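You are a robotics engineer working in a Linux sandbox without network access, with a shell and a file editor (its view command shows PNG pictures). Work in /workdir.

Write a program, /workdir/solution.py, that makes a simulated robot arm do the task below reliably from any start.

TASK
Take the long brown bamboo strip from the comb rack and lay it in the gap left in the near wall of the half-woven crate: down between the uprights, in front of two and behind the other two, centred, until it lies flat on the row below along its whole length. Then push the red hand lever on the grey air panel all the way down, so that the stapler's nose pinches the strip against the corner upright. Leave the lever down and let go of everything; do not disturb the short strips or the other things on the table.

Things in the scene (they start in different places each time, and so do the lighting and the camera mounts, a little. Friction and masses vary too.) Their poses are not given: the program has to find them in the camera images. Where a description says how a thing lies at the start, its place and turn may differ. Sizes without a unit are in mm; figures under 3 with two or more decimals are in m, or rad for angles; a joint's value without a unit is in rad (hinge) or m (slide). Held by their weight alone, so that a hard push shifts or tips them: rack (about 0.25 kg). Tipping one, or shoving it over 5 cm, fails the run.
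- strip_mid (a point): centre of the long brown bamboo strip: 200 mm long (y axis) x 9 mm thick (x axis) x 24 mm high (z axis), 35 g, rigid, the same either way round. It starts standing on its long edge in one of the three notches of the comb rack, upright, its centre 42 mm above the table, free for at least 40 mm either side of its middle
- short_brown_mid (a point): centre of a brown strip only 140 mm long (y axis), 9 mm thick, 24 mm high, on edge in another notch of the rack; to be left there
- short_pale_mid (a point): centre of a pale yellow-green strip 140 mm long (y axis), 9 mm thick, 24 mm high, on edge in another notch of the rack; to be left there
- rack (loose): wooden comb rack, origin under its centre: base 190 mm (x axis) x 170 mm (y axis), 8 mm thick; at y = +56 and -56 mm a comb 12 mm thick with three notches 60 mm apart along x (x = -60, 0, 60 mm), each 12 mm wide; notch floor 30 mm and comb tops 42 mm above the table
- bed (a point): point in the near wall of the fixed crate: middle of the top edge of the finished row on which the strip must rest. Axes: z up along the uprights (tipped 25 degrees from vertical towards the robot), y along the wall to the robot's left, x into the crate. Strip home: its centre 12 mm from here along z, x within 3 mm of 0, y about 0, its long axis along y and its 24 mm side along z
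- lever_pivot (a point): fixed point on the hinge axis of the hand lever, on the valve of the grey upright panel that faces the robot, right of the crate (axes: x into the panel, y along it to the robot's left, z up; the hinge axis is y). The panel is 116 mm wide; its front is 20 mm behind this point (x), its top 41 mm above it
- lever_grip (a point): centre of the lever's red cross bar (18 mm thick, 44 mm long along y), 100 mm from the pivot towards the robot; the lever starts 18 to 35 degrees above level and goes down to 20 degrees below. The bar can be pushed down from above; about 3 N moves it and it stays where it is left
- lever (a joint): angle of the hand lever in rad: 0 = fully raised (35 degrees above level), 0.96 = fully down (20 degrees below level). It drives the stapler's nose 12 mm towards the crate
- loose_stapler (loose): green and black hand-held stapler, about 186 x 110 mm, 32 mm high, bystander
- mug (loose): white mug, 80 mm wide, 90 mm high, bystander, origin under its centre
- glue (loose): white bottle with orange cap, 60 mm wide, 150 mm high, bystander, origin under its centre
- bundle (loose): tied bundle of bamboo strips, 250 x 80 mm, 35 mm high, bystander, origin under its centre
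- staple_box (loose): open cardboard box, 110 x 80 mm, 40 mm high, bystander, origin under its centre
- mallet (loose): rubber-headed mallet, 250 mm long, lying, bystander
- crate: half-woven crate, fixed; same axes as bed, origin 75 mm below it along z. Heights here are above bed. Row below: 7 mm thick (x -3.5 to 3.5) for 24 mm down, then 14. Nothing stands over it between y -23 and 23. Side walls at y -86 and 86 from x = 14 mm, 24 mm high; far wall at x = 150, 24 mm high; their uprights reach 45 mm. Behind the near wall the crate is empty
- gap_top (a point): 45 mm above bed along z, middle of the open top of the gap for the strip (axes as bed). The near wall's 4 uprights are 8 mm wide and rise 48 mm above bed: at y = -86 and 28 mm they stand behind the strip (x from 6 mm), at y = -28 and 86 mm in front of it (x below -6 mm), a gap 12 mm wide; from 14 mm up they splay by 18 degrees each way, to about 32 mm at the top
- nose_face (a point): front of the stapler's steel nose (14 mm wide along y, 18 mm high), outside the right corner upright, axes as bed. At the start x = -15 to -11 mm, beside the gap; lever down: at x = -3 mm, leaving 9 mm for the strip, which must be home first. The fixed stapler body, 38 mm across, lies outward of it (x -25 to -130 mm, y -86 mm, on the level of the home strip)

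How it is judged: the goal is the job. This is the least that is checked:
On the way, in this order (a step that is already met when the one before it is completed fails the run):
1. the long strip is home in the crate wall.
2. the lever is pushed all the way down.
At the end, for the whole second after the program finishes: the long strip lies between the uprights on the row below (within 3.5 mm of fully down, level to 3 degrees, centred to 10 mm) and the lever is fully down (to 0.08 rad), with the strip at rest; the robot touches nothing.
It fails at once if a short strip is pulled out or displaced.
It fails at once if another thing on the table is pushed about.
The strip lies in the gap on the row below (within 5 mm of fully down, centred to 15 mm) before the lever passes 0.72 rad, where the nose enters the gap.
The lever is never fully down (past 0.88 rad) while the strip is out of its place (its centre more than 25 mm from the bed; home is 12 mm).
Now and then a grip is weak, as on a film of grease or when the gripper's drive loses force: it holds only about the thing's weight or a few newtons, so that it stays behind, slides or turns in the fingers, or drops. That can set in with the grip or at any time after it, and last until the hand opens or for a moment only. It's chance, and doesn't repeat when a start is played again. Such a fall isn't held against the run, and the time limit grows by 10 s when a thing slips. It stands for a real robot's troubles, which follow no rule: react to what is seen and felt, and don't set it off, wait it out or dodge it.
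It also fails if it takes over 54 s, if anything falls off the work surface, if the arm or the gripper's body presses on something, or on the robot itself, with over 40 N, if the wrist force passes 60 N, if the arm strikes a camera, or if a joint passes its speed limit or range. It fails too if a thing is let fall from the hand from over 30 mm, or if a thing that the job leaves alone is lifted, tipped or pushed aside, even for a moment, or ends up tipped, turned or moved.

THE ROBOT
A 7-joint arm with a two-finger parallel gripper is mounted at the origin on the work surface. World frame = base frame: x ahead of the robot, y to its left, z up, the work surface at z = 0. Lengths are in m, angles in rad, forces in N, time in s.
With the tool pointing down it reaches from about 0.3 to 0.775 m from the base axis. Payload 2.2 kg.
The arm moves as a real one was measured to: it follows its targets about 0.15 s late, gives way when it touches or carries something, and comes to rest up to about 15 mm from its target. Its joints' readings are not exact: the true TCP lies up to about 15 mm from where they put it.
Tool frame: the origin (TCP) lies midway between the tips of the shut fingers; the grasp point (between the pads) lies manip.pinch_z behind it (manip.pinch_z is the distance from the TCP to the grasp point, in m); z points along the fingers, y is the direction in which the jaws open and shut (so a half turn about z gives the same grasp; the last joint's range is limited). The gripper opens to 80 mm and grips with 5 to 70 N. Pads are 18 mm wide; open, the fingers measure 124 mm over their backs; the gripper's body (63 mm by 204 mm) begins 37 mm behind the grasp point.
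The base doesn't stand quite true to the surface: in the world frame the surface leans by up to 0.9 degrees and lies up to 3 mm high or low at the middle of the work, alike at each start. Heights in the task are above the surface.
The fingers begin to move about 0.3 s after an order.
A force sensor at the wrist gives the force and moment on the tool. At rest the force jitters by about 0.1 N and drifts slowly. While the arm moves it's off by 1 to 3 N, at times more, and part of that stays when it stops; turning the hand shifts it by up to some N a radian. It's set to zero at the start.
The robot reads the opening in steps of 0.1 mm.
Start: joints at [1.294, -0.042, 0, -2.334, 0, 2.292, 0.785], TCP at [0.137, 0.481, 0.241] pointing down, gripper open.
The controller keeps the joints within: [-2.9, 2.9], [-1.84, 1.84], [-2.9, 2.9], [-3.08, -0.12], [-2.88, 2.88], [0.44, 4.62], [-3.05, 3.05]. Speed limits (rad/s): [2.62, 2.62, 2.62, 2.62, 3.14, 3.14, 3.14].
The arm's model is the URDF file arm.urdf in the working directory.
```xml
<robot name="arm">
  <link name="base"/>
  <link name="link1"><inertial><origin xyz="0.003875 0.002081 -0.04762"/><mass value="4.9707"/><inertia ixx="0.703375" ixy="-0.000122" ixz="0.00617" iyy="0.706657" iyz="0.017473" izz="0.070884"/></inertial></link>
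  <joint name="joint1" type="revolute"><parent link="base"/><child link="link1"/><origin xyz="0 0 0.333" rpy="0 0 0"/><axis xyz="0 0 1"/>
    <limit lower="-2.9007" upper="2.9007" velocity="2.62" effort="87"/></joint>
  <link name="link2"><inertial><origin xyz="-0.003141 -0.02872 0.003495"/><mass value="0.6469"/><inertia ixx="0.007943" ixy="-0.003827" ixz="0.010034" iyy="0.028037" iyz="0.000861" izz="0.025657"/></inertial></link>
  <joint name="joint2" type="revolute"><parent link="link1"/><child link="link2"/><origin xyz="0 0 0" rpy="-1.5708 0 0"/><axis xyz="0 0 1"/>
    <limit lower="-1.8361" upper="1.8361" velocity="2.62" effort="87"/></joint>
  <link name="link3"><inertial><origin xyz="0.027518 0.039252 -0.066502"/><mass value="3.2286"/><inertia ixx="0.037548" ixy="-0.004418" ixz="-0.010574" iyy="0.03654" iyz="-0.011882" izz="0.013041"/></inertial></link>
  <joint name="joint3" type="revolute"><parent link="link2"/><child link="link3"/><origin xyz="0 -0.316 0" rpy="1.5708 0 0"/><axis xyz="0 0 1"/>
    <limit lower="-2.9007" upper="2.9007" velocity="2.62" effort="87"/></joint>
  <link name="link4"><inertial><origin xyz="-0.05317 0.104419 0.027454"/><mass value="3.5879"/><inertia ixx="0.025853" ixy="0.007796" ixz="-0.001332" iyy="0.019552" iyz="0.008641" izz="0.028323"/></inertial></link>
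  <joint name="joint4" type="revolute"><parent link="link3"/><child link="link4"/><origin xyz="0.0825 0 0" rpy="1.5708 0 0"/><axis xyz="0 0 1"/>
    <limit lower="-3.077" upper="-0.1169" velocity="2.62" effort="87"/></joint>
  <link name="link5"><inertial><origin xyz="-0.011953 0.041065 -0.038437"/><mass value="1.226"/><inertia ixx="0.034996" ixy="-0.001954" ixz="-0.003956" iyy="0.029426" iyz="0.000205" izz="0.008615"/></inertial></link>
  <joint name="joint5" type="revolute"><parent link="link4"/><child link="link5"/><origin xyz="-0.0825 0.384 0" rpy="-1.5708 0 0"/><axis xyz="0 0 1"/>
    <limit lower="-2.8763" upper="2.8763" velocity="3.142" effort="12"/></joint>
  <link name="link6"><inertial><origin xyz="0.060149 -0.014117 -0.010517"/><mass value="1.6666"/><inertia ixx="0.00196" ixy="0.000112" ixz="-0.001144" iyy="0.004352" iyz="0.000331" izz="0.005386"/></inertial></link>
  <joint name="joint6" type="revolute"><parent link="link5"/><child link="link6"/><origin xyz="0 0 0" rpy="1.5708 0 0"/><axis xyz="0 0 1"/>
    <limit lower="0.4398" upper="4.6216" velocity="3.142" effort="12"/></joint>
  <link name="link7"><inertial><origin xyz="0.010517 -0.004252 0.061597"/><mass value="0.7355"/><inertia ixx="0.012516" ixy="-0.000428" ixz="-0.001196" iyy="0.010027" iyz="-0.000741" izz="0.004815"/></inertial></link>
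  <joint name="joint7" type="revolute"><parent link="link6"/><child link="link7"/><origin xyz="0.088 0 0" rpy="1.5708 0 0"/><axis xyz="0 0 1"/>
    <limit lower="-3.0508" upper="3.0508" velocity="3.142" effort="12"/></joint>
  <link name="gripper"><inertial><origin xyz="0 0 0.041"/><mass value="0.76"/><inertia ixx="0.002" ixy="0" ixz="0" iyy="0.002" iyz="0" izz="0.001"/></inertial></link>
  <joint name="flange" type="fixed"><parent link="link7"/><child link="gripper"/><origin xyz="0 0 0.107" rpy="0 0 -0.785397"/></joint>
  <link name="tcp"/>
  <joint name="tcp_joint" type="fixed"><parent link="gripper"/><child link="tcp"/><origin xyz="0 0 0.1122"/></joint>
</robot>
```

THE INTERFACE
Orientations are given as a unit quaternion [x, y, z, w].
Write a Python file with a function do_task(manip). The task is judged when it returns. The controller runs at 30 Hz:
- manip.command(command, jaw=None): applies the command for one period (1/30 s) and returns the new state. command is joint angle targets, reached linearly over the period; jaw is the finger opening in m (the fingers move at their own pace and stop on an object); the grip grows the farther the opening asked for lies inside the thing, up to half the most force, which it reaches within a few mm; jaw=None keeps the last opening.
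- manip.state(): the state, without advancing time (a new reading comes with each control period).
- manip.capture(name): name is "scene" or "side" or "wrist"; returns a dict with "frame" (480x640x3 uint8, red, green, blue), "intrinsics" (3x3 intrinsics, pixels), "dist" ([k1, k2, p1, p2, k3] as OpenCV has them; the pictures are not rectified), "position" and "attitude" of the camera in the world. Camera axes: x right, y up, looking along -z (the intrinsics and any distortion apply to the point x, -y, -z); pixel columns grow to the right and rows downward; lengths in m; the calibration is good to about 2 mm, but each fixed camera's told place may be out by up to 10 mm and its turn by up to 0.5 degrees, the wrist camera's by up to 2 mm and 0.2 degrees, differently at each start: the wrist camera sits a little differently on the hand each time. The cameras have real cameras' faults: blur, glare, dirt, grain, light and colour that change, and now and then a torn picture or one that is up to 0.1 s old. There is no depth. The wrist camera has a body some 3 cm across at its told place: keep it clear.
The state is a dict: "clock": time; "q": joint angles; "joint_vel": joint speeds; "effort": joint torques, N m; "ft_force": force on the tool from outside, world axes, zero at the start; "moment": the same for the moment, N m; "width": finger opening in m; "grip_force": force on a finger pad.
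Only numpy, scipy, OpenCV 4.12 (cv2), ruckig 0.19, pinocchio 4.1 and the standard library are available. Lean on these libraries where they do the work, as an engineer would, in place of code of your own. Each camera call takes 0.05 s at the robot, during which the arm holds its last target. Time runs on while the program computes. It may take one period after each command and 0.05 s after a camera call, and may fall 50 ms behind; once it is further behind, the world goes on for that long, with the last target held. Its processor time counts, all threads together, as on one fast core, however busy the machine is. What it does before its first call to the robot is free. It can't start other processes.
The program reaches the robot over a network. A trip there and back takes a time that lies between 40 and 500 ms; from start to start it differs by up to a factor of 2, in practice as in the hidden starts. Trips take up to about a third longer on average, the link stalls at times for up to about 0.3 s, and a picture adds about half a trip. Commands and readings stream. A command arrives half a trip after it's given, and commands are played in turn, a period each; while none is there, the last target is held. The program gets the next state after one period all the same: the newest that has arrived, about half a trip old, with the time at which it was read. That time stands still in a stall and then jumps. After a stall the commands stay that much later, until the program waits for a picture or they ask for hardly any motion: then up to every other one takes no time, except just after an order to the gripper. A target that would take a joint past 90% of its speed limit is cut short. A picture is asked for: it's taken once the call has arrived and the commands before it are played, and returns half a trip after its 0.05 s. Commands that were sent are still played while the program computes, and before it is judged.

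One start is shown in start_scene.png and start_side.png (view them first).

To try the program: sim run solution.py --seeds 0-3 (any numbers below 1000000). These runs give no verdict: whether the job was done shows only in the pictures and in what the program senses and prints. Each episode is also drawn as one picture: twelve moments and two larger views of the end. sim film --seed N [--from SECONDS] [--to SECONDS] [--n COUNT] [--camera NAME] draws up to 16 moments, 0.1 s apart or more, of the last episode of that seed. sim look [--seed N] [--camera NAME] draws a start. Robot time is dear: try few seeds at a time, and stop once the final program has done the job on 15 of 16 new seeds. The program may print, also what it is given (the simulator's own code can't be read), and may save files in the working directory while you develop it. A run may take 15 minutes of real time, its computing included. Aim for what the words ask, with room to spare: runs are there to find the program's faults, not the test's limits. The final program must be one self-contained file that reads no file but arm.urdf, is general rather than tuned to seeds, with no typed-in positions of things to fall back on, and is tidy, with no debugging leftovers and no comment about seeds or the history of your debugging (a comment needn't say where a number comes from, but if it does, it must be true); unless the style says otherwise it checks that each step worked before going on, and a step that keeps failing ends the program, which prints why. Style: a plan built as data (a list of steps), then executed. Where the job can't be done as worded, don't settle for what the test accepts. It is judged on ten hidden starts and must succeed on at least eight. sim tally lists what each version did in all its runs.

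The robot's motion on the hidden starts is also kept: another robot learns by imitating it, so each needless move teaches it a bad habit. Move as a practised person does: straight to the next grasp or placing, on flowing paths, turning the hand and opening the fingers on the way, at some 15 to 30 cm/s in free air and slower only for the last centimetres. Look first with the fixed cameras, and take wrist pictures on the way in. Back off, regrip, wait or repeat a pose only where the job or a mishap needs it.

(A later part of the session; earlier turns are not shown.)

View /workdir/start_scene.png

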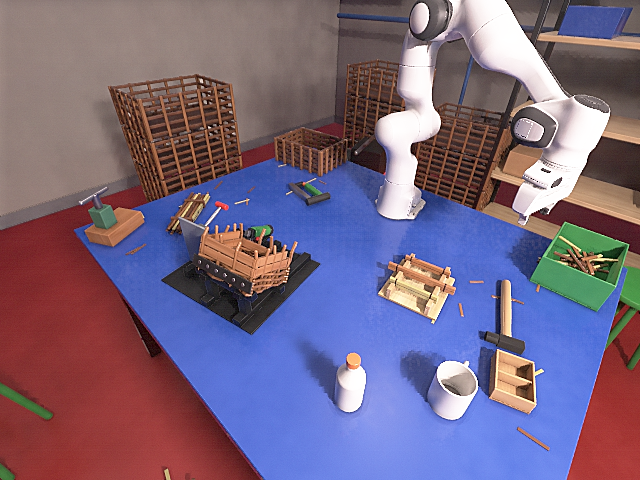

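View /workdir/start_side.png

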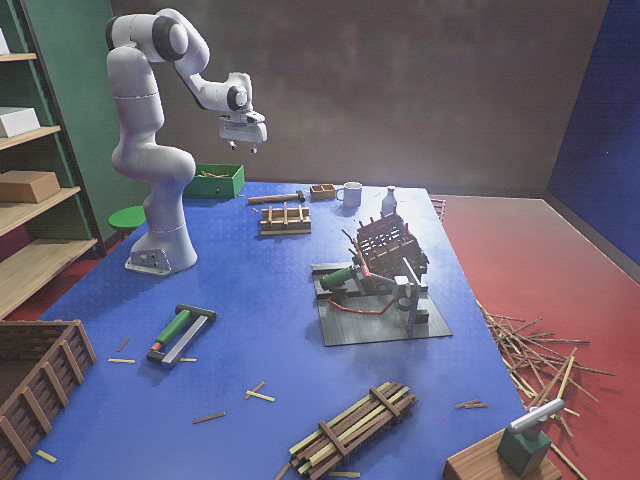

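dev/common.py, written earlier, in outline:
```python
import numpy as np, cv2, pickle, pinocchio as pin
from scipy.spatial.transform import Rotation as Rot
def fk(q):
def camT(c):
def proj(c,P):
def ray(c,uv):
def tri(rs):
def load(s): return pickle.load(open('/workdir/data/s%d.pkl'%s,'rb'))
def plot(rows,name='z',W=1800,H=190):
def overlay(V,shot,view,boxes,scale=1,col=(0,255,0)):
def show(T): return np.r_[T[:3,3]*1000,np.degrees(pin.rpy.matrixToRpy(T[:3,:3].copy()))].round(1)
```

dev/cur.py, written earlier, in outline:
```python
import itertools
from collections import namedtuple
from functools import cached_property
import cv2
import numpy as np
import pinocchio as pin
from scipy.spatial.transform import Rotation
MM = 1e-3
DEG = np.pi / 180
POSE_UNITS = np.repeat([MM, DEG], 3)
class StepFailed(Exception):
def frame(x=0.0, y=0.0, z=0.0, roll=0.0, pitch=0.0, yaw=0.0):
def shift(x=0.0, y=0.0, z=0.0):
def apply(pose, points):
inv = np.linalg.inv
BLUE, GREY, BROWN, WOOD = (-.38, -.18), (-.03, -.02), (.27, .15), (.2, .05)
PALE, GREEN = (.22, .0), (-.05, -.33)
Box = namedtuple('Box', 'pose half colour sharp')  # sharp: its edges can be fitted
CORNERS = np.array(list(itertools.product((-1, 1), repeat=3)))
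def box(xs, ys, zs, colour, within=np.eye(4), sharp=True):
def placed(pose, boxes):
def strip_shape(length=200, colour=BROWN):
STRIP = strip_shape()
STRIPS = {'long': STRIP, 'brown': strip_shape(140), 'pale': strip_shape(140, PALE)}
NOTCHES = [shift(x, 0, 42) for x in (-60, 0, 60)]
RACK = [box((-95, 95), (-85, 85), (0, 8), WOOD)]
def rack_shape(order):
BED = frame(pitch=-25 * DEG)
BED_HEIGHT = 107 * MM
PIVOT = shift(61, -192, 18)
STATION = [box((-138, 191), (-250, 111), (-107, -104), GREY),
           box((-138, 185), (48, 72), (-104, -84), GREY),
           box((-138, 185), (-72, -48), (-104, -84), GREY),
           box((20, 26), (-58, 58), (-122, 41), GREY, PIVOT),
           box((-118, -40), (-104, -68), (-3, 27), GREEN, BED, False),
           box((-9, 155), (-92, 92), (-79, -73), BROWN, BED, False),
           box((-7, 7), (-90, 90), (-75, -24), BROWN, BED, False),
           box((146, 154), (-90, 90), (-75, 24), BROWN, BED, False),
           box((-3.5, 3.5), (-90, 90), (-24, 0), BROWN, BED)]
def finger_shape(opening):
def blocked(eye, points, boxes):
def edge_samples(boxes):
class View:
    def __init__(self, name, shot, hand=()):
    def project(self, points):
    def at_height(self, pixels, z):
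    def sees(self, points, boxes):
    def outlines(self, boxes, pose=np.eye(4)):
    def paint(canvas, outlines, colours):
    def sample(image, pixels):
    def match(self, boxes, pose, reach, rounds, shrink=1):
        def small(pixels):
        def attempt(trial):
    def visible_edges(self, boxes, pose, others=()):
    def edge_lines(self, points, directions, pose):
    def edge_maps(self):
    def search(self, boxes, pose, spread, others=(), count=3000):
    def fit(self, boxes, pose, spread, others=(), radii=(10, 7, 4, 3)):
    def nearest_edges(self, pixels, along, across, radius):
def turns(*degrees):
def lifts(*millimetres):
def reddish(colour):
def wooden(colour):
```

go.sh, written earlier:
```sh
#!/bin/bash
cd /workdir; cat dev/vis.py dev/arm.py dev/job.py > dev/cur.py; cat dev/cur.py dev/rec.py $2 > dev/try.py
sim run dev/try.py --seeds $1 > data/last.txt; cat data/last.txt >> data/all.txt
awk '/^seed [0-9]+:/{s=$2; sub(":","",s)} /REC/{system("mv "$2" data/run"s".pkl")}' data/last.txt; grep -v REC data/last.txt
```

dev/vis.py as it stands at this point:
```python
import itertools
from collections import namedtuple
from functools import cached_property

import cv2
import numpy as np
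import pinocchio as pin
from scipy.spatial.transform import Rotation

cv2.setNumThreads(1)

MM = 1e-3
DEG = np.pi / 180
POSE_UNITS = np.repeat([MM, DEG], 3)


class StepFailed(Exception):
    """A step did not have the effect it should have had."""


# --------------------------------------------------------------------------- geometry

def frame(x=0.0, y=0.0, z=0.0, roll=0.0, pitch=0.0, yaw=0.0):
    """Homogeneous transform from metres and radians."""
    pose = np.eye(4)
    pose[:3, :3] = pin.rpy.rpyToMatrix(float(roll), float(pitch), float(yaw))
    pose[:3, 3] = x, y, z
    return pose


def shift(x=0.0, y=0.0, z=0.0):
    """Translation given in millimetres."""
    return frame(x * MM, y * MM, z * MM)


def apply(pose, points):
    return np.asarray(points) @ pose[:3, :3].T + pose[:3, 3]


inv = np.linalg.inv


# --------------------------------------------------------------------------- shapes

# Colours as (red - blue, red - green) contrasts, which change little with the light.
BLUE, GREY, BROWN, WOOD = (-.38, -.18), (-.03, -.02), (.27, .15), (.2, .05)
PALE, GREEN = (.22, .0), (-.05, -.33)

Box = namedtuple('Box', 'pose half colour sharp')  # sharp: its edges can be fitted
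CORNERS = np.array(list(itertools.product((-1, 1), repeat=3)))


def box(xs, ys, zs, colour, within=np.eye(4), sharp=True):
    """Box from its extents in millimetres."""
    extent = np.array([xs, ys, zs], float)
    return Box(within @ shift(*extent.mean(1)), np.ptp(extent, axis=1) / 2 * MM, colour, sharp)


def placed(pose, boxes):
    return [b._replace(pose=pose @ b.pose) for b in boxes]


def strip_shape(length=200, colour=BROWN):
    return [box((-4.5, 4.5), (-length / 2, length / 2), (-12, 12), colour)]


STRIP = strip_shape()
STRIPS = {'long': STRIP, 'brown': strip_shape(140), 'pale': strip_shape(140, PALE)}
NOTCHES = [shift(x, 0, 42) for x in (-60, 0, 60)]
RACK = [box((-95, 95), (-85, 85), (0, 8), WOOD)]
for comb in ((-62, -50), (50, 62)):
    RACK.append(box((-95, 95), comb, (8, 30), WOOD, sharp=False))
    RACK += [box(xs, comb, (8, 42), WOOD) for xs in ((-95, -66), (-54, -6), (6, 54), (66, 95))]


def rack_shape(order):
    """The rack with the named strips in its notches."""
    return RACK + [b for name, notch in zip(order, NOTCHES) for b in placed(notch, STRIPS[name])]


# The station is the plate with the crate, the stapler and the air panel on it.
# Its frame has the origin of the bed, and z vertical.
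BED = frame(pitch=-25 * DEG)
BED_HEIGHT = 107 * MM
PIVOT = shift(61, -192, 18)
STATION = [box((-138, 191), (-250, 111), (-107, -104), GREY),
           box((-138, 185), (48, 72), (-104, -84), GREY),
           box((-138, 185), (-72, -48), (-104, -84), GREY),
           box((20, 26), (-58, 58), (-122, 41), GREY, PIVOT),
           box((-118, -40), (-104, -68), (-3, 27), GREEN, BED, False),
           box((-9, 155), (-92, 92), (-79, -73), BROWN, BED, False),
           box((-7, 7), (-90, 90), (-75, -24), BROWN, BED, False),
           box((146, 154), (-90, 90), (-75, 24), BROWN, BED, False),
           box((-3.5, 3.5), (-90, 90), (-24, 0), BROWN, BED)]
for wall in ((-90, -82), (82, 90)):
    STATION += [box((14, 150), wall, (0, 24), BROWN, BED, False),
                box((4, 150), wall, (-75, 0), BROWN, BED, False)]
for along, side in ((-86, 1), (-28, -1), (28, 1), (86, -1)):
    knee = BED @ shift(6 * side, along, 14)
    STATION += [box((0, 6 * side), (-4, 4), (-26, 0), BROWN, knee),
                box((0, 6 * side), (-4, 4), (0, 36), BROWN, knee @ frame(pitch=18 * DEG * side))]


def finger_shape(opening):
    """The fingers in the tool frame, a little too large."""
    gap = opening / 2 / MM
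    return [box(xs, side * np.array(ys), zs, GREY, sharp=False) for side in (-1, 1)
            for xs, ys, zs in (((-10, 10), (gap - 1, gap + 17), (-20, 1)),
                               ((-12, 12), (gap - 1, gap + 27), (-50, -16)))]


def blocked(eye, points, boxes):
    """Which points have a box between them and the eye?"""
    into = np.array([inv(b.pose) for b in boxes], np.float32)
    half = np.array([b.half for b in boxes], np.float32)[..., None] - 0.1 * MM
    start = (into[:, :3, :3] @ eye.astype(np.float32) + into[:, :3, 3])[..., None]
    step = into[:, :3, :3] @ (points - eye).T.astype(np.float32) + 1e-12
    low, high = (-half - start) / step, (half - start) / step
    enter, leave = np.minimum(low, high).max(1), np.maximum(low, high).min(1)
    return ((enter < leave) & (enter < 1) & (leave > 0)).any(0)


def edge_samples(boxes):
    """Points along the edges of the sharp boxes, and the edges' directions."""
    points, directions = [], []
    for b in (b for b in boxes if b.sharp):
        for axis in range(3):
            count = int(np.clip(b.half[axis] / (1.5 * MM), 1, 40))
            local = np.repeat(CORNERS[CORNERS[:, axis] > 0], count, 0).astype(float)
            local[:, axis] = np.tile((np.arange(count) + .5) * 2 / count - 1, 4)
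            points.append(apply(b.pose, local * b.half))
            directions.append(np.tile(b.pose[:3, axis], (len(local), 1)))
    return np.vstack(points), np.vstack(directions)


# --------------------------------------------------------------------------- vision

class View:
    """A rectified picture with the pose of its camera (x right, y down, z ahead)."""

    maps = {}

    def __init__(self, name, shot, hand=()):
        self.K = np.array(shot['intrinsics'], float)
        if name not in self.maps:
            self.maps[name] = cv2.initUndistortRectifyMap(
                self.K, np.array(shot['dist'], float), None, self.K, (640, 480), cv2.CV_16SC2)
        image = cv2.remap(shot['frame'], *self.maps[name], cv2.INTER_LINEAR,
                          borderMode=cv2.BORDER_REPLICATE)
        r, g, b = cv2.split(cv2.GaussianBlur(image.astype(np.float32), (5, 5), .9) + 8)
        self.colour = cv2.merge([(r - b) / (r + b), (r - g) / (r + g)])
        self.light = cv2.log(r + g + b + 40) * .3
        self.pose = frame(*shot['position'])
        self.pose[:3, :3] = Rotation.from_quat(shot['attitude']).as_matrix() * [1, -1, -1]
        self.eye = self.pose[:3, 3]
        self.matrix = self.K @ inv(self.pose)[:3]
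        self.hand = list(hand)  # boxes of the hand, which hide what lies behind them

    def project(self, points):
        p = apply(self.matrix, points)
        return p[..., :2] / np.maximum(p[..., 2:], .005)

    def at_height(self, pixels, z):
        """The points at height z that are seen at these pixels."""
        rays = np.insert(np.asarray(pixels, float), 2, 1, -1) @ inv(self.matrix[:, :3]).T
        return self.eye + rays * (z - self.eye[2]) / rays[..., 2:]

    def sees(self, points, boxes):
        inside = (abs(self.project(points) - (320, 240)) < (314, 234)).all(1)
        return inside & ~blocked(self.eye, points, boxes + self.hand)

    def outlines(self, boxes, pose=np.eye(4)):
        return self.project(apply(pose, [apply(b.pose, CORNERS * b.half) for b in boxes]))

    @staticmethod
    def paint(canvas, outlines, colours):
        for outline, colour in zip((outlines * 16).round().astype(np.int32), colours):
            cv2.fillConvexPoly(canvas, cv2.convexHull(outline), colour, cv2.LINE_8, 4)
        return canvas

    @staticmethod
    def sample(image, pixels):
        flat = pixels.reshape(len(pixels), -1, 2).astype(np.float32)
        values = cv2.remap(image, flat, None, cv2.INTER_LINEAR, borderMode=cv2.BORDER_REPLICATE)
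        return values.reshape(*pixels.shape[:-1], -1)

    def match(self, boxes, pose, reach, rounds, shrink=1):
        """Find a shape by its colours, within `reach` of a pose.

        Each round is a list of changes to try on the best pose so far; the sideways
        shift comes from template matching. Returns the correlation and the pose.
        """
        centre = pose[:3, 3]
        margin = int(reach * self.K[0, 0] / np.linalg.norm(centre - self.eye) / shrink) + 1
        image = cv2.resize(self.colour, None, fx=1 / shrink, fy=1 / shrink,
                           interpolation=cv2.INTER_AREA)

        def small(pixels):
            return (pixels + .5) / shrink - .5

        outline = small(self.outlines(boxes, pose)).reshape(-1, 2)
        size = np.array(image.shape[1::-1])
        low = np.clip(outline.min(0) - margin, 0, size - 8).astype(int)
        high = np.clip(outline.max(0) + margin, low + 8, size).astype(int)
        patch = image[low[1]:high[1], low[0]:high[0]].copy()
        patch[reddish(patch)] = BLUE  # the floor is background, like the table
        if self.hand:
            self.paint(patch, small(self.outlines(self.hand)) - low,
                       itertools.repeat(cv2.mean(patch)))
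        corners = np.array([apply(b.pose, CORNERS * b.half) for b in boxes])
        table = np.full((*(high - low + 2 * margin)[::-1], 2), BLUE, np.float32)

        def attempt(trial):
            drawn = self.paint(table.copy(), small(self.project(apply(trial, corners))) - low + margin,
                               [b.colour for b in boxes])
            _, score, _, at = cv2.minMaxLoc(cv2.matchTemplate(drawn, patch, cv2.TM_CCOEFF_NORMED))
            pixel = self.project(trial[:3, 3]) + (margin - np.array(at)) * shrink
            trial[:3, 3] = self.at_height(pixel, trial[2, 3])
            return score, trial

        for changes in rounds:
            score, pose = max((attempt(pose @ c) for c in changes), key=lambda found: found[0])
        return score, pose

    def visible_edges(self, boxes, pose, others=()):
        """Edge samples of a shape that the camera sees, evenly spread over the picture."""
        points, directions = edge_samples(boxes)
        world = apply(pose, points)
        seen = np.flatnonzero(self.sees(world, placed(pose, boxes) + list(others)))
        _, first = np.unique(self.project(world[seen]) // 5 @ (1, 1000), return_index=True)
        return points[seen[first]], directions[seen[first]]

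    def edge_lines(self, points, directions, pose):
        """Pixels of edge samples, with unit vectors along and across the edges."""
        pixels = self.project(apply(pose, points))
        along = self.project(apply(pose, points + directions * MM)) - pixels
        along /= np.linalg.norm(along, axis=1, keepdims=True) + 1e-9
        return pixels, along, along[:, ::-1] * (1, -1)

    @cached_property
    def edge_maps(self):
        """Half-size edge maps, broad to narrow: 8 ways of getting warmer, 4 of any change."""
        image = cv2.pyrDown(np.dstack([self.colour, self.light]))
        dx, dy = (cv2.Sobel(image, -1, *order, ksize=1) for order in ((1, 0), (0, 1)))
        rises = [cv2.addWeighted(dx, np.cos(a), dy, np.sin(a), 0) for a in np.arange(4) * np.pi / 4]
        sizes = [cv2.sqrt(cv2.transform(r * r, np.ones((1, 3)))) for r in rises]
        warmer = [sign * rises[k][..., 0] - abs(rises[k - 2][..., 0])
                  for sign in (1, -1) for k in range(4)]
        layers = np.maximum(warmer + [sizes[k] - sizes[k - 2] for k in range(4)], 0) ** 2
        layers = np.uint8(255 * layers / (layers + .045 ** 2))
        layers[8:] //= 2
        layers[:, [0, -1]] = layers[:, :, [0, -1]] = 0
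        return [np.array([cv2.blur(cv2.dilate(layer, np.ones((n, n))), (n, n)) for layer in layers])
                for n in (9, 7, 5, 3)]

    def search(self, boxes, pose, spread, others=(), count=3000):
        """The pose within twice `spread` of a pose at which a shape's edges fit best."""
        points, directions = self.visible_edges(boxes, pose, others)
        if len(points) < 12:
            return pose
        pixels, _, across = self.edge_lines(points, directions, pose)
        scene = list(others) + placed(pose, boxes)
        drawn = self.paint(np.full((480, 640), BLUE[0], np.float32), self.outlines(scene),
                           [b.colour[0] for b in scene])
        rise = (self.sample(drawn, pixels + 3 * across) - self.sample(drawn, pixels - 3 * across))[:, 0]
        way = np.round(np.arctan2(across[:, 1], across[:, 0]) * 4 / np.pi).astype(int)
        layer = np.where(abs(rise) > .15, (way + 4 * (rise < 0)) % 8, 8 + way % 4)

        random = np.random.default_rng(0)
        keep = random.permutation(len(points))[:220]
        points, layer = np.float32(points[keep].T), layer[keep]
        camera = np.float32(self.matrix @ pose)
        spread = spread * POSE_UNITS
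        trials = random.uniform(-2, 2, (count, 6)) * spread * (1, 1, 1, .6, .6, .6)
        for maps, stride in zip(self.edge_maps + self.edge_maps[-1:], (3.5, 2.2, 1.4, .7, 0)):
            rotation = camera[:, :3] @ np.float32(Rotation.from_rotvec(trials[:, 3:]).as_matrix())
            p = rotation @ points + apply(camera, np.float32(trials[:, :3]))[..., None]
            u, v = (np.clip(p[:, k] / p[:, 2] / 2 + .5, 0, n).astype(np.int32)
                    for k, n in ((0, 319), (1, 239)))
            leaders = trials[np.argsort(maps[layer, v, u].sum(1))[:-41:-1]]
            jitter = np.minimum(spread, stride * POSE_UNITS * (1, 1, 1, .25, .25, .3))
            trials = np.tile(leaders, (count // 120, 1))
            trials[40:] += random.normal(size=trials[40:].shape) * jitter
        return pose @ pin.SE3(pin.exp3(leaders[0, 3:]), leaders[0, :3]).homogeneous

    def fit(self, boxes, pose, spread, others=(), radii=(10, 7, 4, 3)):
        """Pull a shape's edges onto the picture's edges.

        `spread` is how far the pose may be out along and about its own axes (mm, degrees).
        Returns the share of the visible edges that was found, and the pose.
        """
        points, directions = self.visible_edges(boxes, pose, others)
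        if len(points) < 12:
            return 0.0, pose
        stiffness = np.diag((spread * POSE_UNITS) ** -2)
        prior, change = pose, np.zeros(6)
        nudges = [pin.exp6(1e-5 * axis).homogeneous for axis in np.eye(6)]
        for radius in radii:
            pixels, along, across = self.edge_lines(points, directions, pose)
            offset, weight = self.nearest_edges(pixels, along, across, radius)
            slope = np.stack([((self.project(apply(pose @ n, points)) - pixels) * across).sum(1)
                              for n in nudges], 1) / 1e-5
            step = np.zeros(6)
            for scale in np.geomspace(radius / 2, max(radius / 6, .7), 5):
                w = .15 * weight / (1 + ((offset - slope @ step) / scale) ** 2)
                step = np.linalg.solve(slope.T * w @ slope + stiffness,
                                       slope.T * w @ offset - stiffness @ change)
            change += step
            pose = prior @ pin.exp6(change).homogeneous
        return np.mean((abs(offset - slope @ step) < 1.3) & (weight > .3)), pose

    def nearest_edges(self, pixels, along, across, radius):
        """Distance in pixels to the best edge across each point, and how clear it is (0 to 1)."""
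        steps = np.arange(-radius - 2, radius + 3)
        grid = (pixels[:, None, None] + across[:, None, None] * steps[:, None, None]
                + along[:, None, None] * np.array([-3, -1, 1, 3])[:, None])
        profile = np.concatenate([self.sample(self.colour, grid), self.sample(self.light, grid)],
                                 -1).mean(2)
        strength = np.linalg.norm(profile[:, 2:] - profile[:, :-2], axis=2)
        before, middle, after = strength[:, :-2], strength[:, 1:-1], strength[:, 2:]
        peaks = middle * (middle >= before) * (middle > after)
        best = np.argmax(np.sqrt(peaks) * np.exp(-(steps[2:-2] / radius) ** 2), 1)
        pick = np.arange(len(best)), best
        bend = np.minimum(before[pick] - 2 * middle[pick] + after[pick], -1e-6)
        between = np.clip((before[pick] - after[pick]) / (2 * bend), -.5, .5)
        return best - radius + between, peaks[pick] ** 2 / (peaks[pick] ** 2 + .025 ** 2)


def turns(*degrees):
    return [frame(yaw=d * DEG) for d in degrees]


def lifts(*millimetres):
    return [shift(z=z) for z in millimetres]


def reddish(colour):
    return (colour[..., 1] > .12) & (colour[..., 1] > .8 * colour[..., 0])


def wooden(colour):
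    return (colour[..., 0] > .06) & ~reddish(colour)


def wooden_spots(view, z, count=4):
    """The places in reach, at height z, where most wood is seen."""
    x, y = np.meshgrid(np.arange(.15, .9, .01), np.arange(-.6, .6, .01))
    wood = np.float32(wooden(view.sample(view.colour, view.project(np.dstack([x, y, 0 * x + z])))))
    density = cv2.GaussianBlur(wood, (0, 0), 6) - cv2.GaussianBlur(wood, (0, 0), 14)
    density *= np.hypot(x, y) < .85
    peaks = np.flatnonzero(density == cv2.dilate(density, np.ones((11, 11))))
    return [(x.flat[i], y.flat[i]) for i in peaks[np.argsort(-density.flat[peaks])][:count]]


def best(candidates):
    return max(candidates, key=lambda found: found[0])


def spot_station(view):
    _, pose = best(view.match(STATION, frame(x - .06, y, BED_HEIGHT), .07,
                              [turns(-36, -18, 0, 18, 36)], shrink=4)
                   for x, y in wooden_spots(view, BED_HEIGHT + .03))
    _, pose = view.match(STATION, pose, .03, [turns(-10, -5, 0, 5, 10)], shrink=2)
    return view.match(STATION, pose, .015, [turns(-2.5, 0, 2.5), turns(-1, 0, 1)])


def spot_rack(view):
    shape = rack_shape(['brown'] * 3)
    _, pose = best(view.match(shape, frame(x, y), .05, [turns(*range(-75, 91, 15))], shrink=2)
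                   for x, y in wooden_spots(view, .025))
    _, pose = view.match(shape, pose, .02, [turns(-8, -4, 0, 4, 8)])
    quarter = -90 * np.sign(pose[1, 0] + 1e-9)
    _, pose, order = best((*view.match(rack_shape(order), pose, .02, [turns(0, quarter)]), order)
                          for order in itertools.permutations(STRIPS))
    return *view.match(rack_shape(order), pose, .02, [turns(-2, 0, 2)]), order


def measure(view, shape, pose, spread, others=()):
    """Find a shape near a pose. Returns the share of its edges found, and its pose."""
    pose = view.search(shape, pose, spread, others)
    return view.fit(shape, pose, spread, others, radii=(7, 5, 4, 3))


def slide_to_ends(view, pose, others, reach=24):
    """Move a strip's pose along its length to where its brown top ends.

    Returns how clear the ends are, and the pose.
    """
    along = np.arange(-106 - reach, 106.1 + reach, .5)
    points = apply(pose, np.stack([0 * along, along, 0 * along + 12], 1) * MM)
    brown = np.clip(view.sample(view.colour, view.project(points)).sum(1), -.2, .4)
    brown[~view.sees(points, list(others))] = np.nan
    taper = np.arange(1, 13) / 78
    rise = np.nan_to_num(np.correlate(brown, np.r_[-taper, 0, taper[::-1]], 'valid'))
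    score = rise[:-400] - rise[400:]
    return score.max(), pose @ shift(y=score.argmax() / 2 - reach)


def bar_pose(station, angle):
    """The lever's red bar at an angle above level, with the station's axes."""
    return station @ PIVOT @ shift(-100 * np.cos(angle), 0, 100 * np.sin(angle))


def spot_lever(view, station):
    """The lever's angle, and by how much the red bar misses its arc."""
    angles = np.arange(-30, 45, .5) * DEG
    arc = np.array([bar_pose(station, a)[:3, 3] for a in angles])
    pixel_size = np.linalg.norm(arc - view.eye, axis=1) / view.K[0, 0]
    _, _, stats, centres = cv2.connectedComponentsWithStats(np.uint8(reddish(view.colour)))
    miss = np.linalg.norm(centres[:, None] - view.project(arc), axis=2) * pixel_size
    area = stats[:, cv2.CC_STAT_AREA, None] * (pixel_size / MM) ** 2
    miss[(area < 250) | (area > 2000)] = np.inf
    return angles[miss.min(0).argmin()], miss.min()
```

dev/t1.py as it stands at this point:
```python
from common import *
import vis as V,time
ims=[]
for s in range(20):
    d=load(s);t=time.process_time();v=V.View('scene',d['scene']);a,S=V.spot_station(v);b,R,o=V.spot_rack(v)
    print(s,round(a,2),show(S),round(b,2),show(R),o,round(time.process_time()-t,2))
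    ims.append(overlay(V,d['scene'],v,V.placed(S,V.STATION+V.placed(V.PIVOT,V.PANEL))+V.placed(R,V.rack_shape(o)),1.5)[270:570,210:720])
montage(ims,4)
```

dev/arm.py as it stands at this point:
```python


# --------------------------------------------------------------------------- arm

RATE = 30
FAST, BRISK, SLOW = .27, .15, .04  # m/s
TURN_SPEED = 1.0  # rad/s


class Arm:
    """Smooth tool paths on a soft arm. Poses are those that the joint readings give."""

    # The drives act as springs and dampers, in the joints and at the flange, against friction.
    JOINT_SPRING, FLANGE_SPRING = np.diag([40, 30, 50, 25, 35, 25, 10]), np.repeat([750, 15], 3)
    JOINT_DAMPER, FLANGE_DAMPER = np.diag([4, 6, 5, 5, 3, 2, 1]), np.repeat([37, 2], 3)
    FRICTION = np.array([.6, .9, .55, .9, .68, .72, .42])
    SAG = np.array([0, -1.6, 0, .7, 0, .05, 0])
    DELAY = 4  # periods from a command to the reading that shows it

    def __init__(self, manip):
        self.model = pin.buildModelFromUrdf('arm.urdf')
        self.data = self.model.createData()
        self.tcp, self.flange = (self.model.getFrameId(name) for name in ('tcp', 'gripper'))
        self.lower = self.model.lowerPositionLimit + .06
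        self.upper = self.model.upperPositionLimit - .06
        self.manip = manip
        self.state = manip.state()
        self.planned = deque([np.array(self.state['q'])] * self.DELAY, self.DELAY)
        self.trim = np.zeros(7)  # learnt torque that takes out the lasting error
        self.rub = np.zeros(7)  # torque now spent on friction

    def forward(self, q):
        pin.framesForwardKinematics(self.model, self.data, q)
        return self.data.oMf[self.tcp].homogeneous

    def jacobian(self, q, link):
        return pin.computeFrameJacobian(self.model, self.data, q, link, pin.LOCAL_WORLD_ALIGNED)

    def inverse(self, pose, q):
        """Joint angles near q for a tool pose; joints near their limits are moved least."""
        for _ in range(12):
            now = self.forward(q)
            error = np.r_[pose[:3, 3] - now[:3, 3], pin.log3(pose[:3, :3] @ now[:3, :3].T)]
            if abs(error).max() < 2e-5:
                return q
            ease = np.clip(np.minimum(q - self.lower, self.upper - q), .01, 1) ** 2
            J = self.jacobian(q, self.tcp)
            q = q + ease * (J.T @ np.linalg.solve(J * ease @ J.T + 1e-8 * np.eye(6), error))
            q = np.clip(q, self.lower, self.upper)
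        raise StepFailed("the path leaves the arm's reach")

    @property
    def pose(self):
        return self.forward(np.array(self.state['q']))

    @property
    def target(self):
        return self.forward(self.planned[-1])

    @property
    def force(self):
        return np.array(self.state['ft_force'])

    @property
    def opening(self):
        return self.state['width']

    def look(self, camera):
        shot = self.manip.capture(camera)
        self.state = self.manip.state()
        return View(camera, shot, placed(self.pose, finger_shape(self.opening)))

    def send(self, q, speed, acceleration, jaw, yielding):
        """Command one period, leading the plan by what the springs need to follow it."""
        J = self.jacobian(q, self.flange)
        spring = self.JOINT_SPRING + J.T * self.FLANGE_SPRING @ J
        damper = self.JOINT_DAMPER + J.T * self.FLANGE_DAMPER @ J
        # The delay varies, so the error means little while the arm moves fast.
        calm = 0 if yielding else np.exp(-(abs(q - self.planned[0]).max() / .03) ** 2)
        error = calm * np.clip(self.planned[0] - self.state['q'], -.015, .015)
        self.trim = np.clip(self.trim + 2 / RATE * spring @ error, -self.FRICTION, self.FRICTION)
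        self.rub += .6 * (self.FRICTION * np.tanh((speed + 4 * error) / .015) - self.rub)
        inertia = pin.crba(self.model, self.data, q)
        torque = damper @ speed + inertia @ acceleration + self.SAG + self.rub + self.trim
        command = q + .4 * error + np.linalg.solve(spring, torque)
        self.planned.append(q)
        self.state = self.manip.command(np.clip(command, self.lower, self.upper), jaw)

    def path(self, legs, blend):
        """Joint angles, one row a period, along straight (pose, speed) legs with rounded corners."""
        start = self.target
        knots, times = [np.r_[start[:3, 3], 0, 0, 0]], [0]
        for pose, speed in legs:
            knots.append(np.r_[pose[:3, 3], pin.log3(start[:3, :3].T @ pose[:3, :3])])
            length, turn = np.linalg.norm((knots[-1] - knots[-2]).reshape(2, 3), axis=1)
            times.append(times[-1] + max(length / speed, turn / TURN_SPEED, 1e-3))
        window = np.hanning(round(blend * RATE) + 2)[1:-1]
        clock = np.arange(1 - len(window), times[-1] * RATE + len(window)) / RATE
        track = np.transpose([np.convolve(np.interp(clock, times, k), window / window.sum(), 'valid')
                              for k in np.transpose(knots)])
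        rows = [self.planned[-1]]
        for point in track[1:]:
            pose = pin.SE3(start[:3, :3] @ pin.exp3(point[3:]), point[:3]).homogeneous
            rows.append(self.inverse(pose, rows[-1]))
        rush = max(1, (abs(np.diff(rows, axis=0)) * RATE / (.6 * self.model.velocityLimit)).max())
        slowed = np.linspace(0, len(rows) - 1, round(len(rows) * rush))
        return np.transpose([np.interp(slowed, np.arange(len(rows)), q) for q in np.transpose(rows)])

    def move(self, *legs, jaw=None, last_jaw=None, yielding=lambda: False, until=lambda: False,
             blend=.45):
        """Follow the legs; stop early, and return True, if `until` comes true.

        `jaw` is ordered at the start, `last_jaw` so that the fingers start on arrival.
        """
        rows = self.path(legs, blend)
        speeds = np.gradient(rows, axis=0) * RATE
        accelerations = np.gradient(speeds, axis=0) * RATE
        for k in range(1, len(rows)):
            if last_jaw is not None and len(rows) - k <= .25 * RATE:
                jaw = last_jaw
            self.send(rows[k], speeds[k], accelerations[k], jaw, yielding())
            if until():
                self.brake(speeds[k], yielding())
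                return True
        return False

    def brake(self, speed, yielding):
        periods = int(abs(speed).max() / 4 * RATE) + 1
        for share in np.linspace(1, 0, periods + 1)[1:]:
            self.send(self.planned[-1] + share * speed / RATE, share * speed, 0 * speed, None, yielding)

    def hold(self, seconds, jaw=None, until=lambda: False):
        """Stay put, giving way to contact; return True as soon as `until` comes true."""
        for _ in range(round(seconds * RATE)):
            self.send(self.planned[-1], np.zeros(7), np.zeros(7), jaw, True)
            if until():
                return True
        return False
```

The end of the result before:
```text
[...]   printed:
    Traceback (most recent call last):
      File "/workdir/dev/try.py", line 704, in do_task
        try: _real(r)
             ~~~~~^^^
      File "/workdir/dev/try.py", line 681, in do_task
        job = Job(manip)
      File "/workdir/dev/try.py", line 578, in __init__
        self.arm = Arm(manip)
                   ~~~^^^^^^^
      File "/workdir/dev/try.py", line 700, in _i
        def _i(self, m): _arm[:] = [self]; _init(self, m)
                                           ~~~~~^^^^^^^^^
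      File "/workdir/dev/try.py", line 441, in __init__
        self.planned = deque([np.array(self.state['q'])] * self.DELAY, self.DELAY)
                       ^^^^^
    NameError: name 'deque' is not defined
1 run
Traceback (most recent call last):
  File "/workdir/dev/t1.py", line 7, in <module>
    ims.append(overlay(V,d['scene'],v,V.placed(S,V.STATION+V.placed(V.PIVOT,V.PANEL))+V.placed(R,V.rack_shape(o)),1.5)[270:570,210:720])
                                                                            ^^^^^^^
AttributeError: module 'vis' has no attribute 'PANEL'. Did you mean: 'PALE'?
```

```bash
cd /workdir/dev; sed -i 's/from collections import namedtuple/from collections import deque, namedtuple/' vis.py; sed -i 's/+V.placed(V.PIVOT,V.PANEL)//' t1.py t2.py; export OMP_NUM_THREADS=1; python3 t1.py | awk '{printf "%s:%s ",$1,$2}'; echo; ./go.sh 1
```

```text
0:0.86 1:0.82 2:0.84 3:0.77 4:0.78 5:0.81 6:0.84 7:0.82 8:0.81 9:0.87 10:0.87 11:0.79 12:0.9 13:0.88 14:0.86 15:0.81 16:0.83 17:0.78 18:0.86 19:0.83 
seed 1: ran (14.69 s, 0.4 s of it while the program computed)
  peaks (forces smoothed over 0.04 s; joint_speed as a share of its limit): {'wrist_N': 20.73, 'joint_speed': 0.61}
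  printed:
    survey [ 0.82  0.92  0.74 22.    0.9 ] [597.7, -69.5, 107.0, 0.0, -0.0, 13.0] [524.8, 179.4, 0.0, 0.0, -0.0, 0.0] ('pale', 'long', 'brown')
    rack [0.73 0.8  0.71] [533.9, 176.4, 13.7, 0.6, -1.8, -0.1] [0.2, -8.7, -0.0, 0.0, -0.1, -0.1]
    grasp err [0.0, -0.1, -0.7, -0.1, 0.2, -0.1]
    grasp err [0.1, -0.1, -0.7, -0.1, 0.1, -0.1] 0.008778000000000001 34.990607500076294 [ 0.3  0.2 -0.1]
    gap [0.46 0.65] [2.4, -0.1, -9.1, -3.0, -3.1, -0.0] [597.1, -85.7, 114.7, -1.0, -1.9, 12.6]
    seat [2.4, 0.1, -1.8, 0.2, -0.3, -0.4] [0.  1.  5.5]
    home [0.61 0.37 0.94] [-0.2, 2.8, -0.2, -0.1, -4.5, 0.1]
    lever True [-2.8 -0.2  0.1] [-13.1   5.7  12. ]
    end 0.44 [-10.5, -1.5, -9.8, -1.4, -1.3, 1.3] -23.0 4.846403317473168
seed 1 drawn, picture: /workdir/pics/film_23_1.png
1 run
```

```bash
cd /workdir/dev; cat > pl.py <<'E'
from common import *
import sys
log,pics=pickle.load(open('../data/run%s.pkl'%sys.argv[1],'rb'))
t=np.array([l[1]['clock'] for l in log]);T=np.array([fk(l[1]['q']) for l in log]);R=np.array([fk(l[3]) for l in log]);R=R[np.maximum(np.arange(len(R))-3,0)]
P=T[:,:3,3];sp=[np.linalg.norm((pin.computeFrameJacobian(M,D,l[1]['q'],F,pin.LOCAL_WORLD_ALIGNED)@l[1]['joint_vel'])[:3]) for l in log]
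plot([('xyz',t,(P-P.mean(0)).T),('speed',t,[sp]),('err mm',t,np.clip((P-R[:,:3,3]).T*1000,-10,10)),('rot err deg',t,np.degrees([pin.log3(a[:3,:3]@b[:3,:3].T) for a,b in zip(T,R)]).T),('F',t,np.array([l[1]['ft_force'] for l in log]).T),('w, grip',t,[[l[1]['width']*1000 for l in log],[l[1]['grip_force'] for l in log]]),('cmd',t,np.array([l[0]-log[0][0] for l in log]).T)],'y',1500,150)
montage([p['frame'][...,::-1] for p in pics[1:]],2 if len(pics)<6 else 3)
E
python3 pl.py 1
```

View /workdir/pics/z.png

View /workdir/pics/y.png

View /workdir/pics/film_23_1.png

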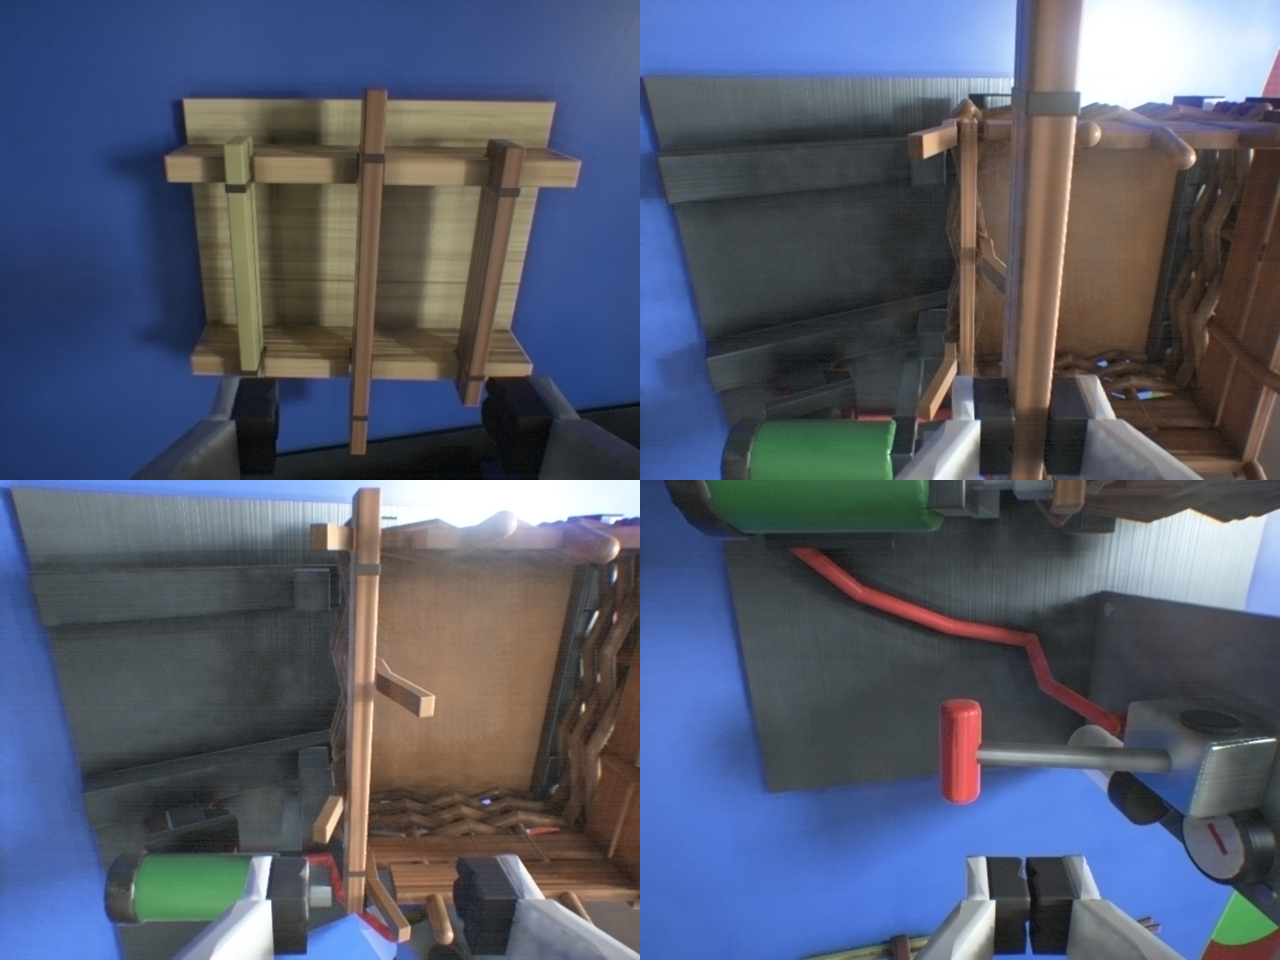

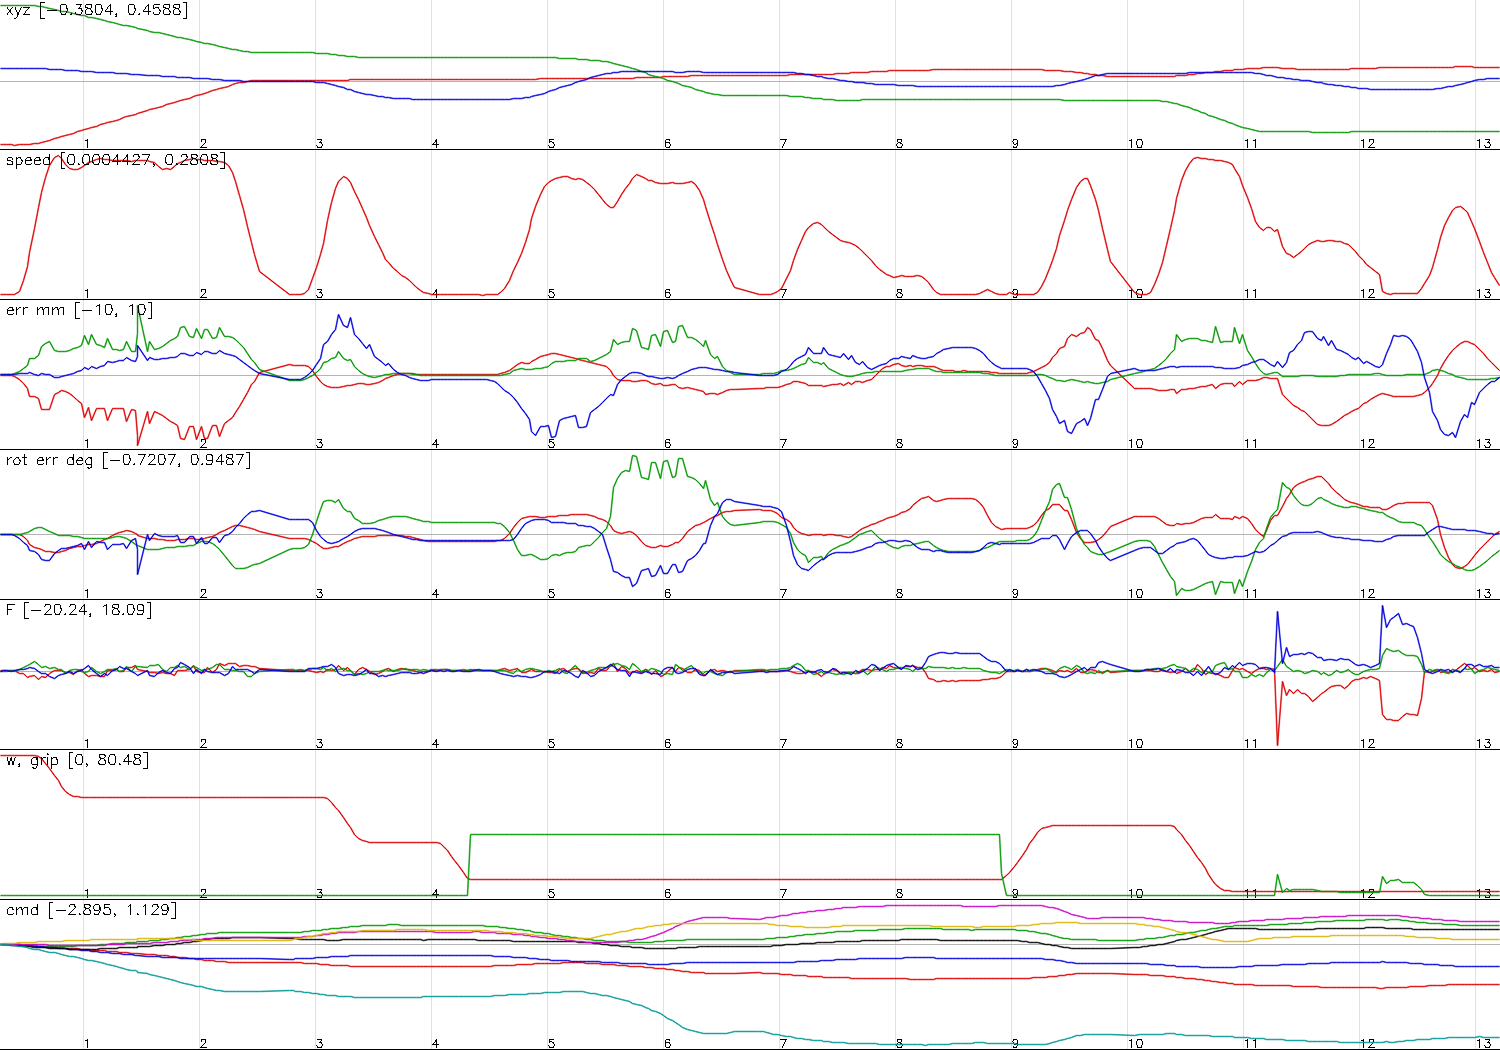

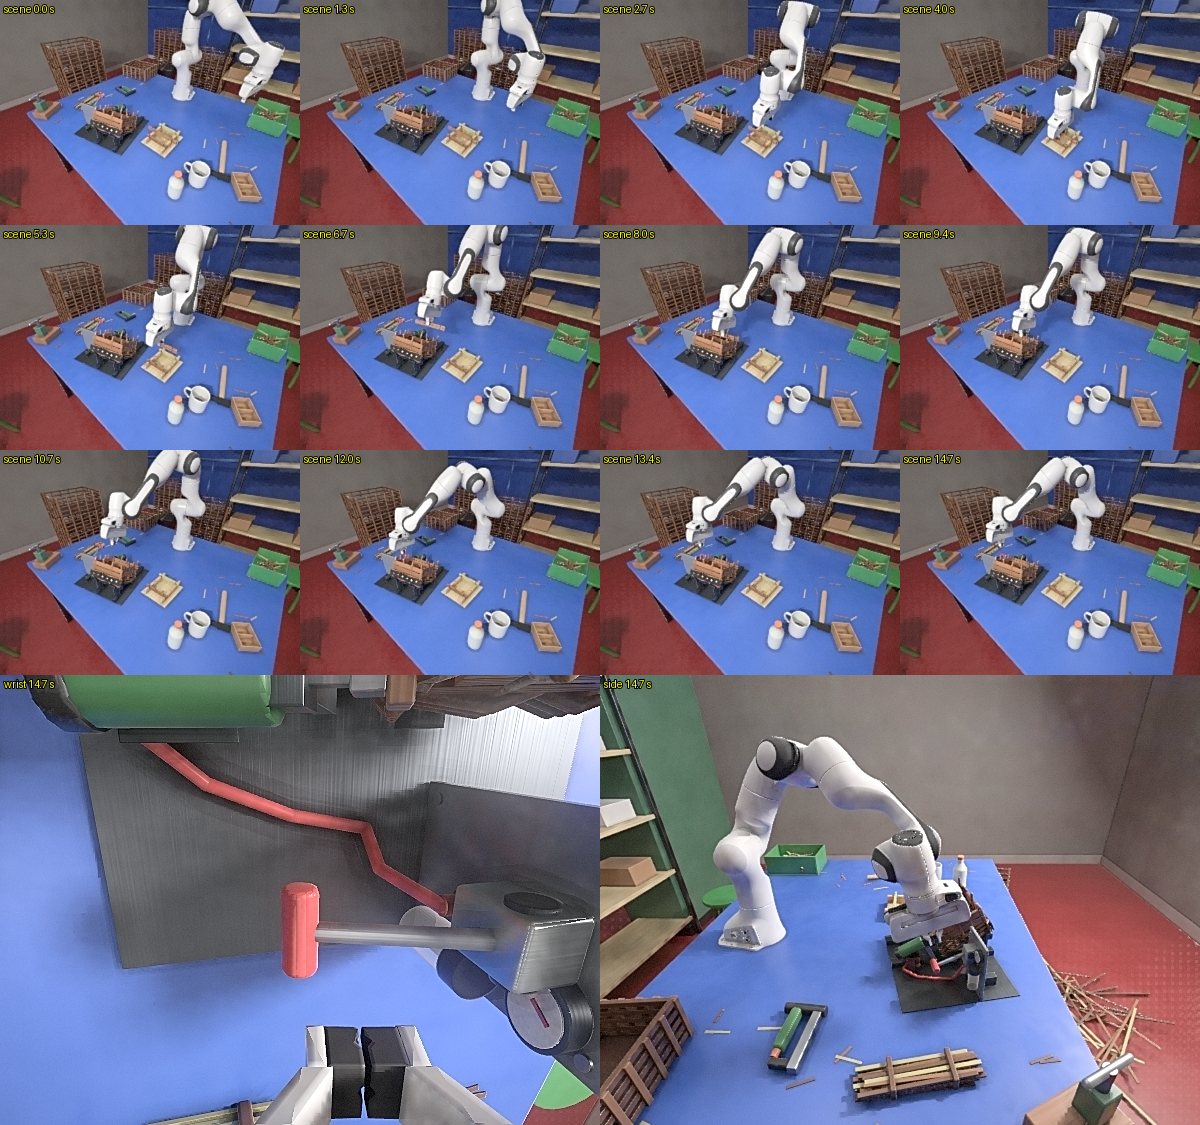

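```bash
cd /workdir/dev; python3 - <<'E'
s=open('arm.py').read()
s=s.replace('''        """Joint angles near q for a tool pose; joints near their limits are moved least."""
''','''        """Joint angles near q for a tool pose; the elbow swings to keep the forearm untwisted."""
        travel = np.linalg.norm((pose - self.forward(q))[:3, 3])
        swing = np.linalg.svd(self.jacobian(q, self.tcp))[2][-1]
        q = q - 10 * travel * swing * (swing @ (self.POSTURE * q))
''').replace("    DELAY =","    POSTURE = np.array([0, 0, .7, 0, 1, 0, 0])  # how much each joint is drawn towards zero\n    DELAY =")
open('arm.py','w').write(s)
E
cat vis.py arm.py job.py > cur.py; cat > k1.py <<'E'
import os;os.chdir('/workdir')
from cur import *
np.set_printoptions(precision=2,suppress=True,linewidth=150)
class Mn:
    def state(s):return {'q':np.array([1.294,-.042,0,-2.334,0,2.292,.785])}
for post in ([0,0,0,0,0,0,0],[0,0,3,0,0,0,0],[0,0,.7,0,1,0,0],[0,0,2,0,1,0,0],[0,0,1.5,0,3,0,0]):
    Arm.POSTURE=np.array(post);rng=np.random.default_rng(0);out=[];er=[];er0=[]
    for i in range(60):
        a=Arm(Mn());S=frame(rng.uniform(.53,.69),rng.uniform(-.23,.05),.107,yaw=rng.uniform(-16,16)*DEG);R=frame(rng.uniform(.3,.63),rng.uniform(.12,.38),.042,yaw=rng.uniform(-52,40)*DEG)
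        Q=[]
        for legs in ([(R@shift(0,15,115)@DOWN,FAST)],[(R@GRIP,FAST)],[(R@shift(z=100)@GRIP,FAST),(S@BED@shift(8,15,100)@DOWN,FAST)],[(S@HOME@GRIP,.12)]):
            r=a.path(legs,.45);a.planned.append(r[-1]);Q.append(r)
        q=np.vstack(Q);out.append(np.r_[abs(q[:,[2,4,6]]).max(0),abs(np.diff(q,axis=0)).max()*30,abs(np.diff(q,axis=0)).sum()])
        for k in range(5):
            dq=rng.normal(size=7)*.01;qv=Q[2][-1];a.state={'q':qv};Sm=a.forward(qv)@inv(a.forward(qv+dq))@S
            j=Job.__new__(Job);j.arm=a
            for e,X in ((er,j.reached(Sm,Sm)),(er0,Sm)): e.append(show(inv(S@HOME)@a.forward(a.inverse(X@HOME@GRIP,q[-1])+dq)@inv(GRIP)))
    print(post,np.mean(out,0),np.max(out,0),np.std(er,0),np.std(er0,0))
E
OMP_NUM_THREADS=1 python3 k1.py
```

```text
[0, 0, 0, 0, 0, 0, 0] [ 0.68  0.78  1.55  1.47 10.59] [ 2.61  1.42  2.23  1.9  17.14] [1.58 1.01 1.11 0.27 0.19 0.13] [1.54 1.19 1.12 0.27 0.19 0.13]
[0, 0, 3, 0, 0, 0, 0] [0.1  0.54 1.33 1.22 8.32] [ 0.19  1.12  2.27  1.89 10.27] [1.08 0.64 0.67 0.17 0.11 0.11] [1.21 0.63 0.59 0.17 0.11 0.11]
[0, 0, 0.7, 0, 1, 0, 0] [0.25 0.46 1.29 1.24 8.95] [ 0.58  1.2   2.33  1.89 11.77] [1.05 0.81 0.71 0.18 0.1  0.12] [1.19 0.87 0.66 0.18 0.1  0.12]
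[0, 0, 2, 0, 1, 0, 0] [0.17 0.45 1.27 1.22 8.42] [ 0.3   1.08  2.26  1.89 10.58] [1.02 0.74 0.67 0.16 0.1  0.12] [1.18 0.76 0.6  0.16 0.1  0.12]
[0, 0, 1.5, 0, 3, 0, 0] [0.26 0.39 1.22 1.21 8.8 ] [ 0.44  1.    2.22  1.89 11.12] [1.   1.02 0.74 0.18 0.13 0.13] [1.2  1.1  0.69 0.18 0.12 0.13]
```

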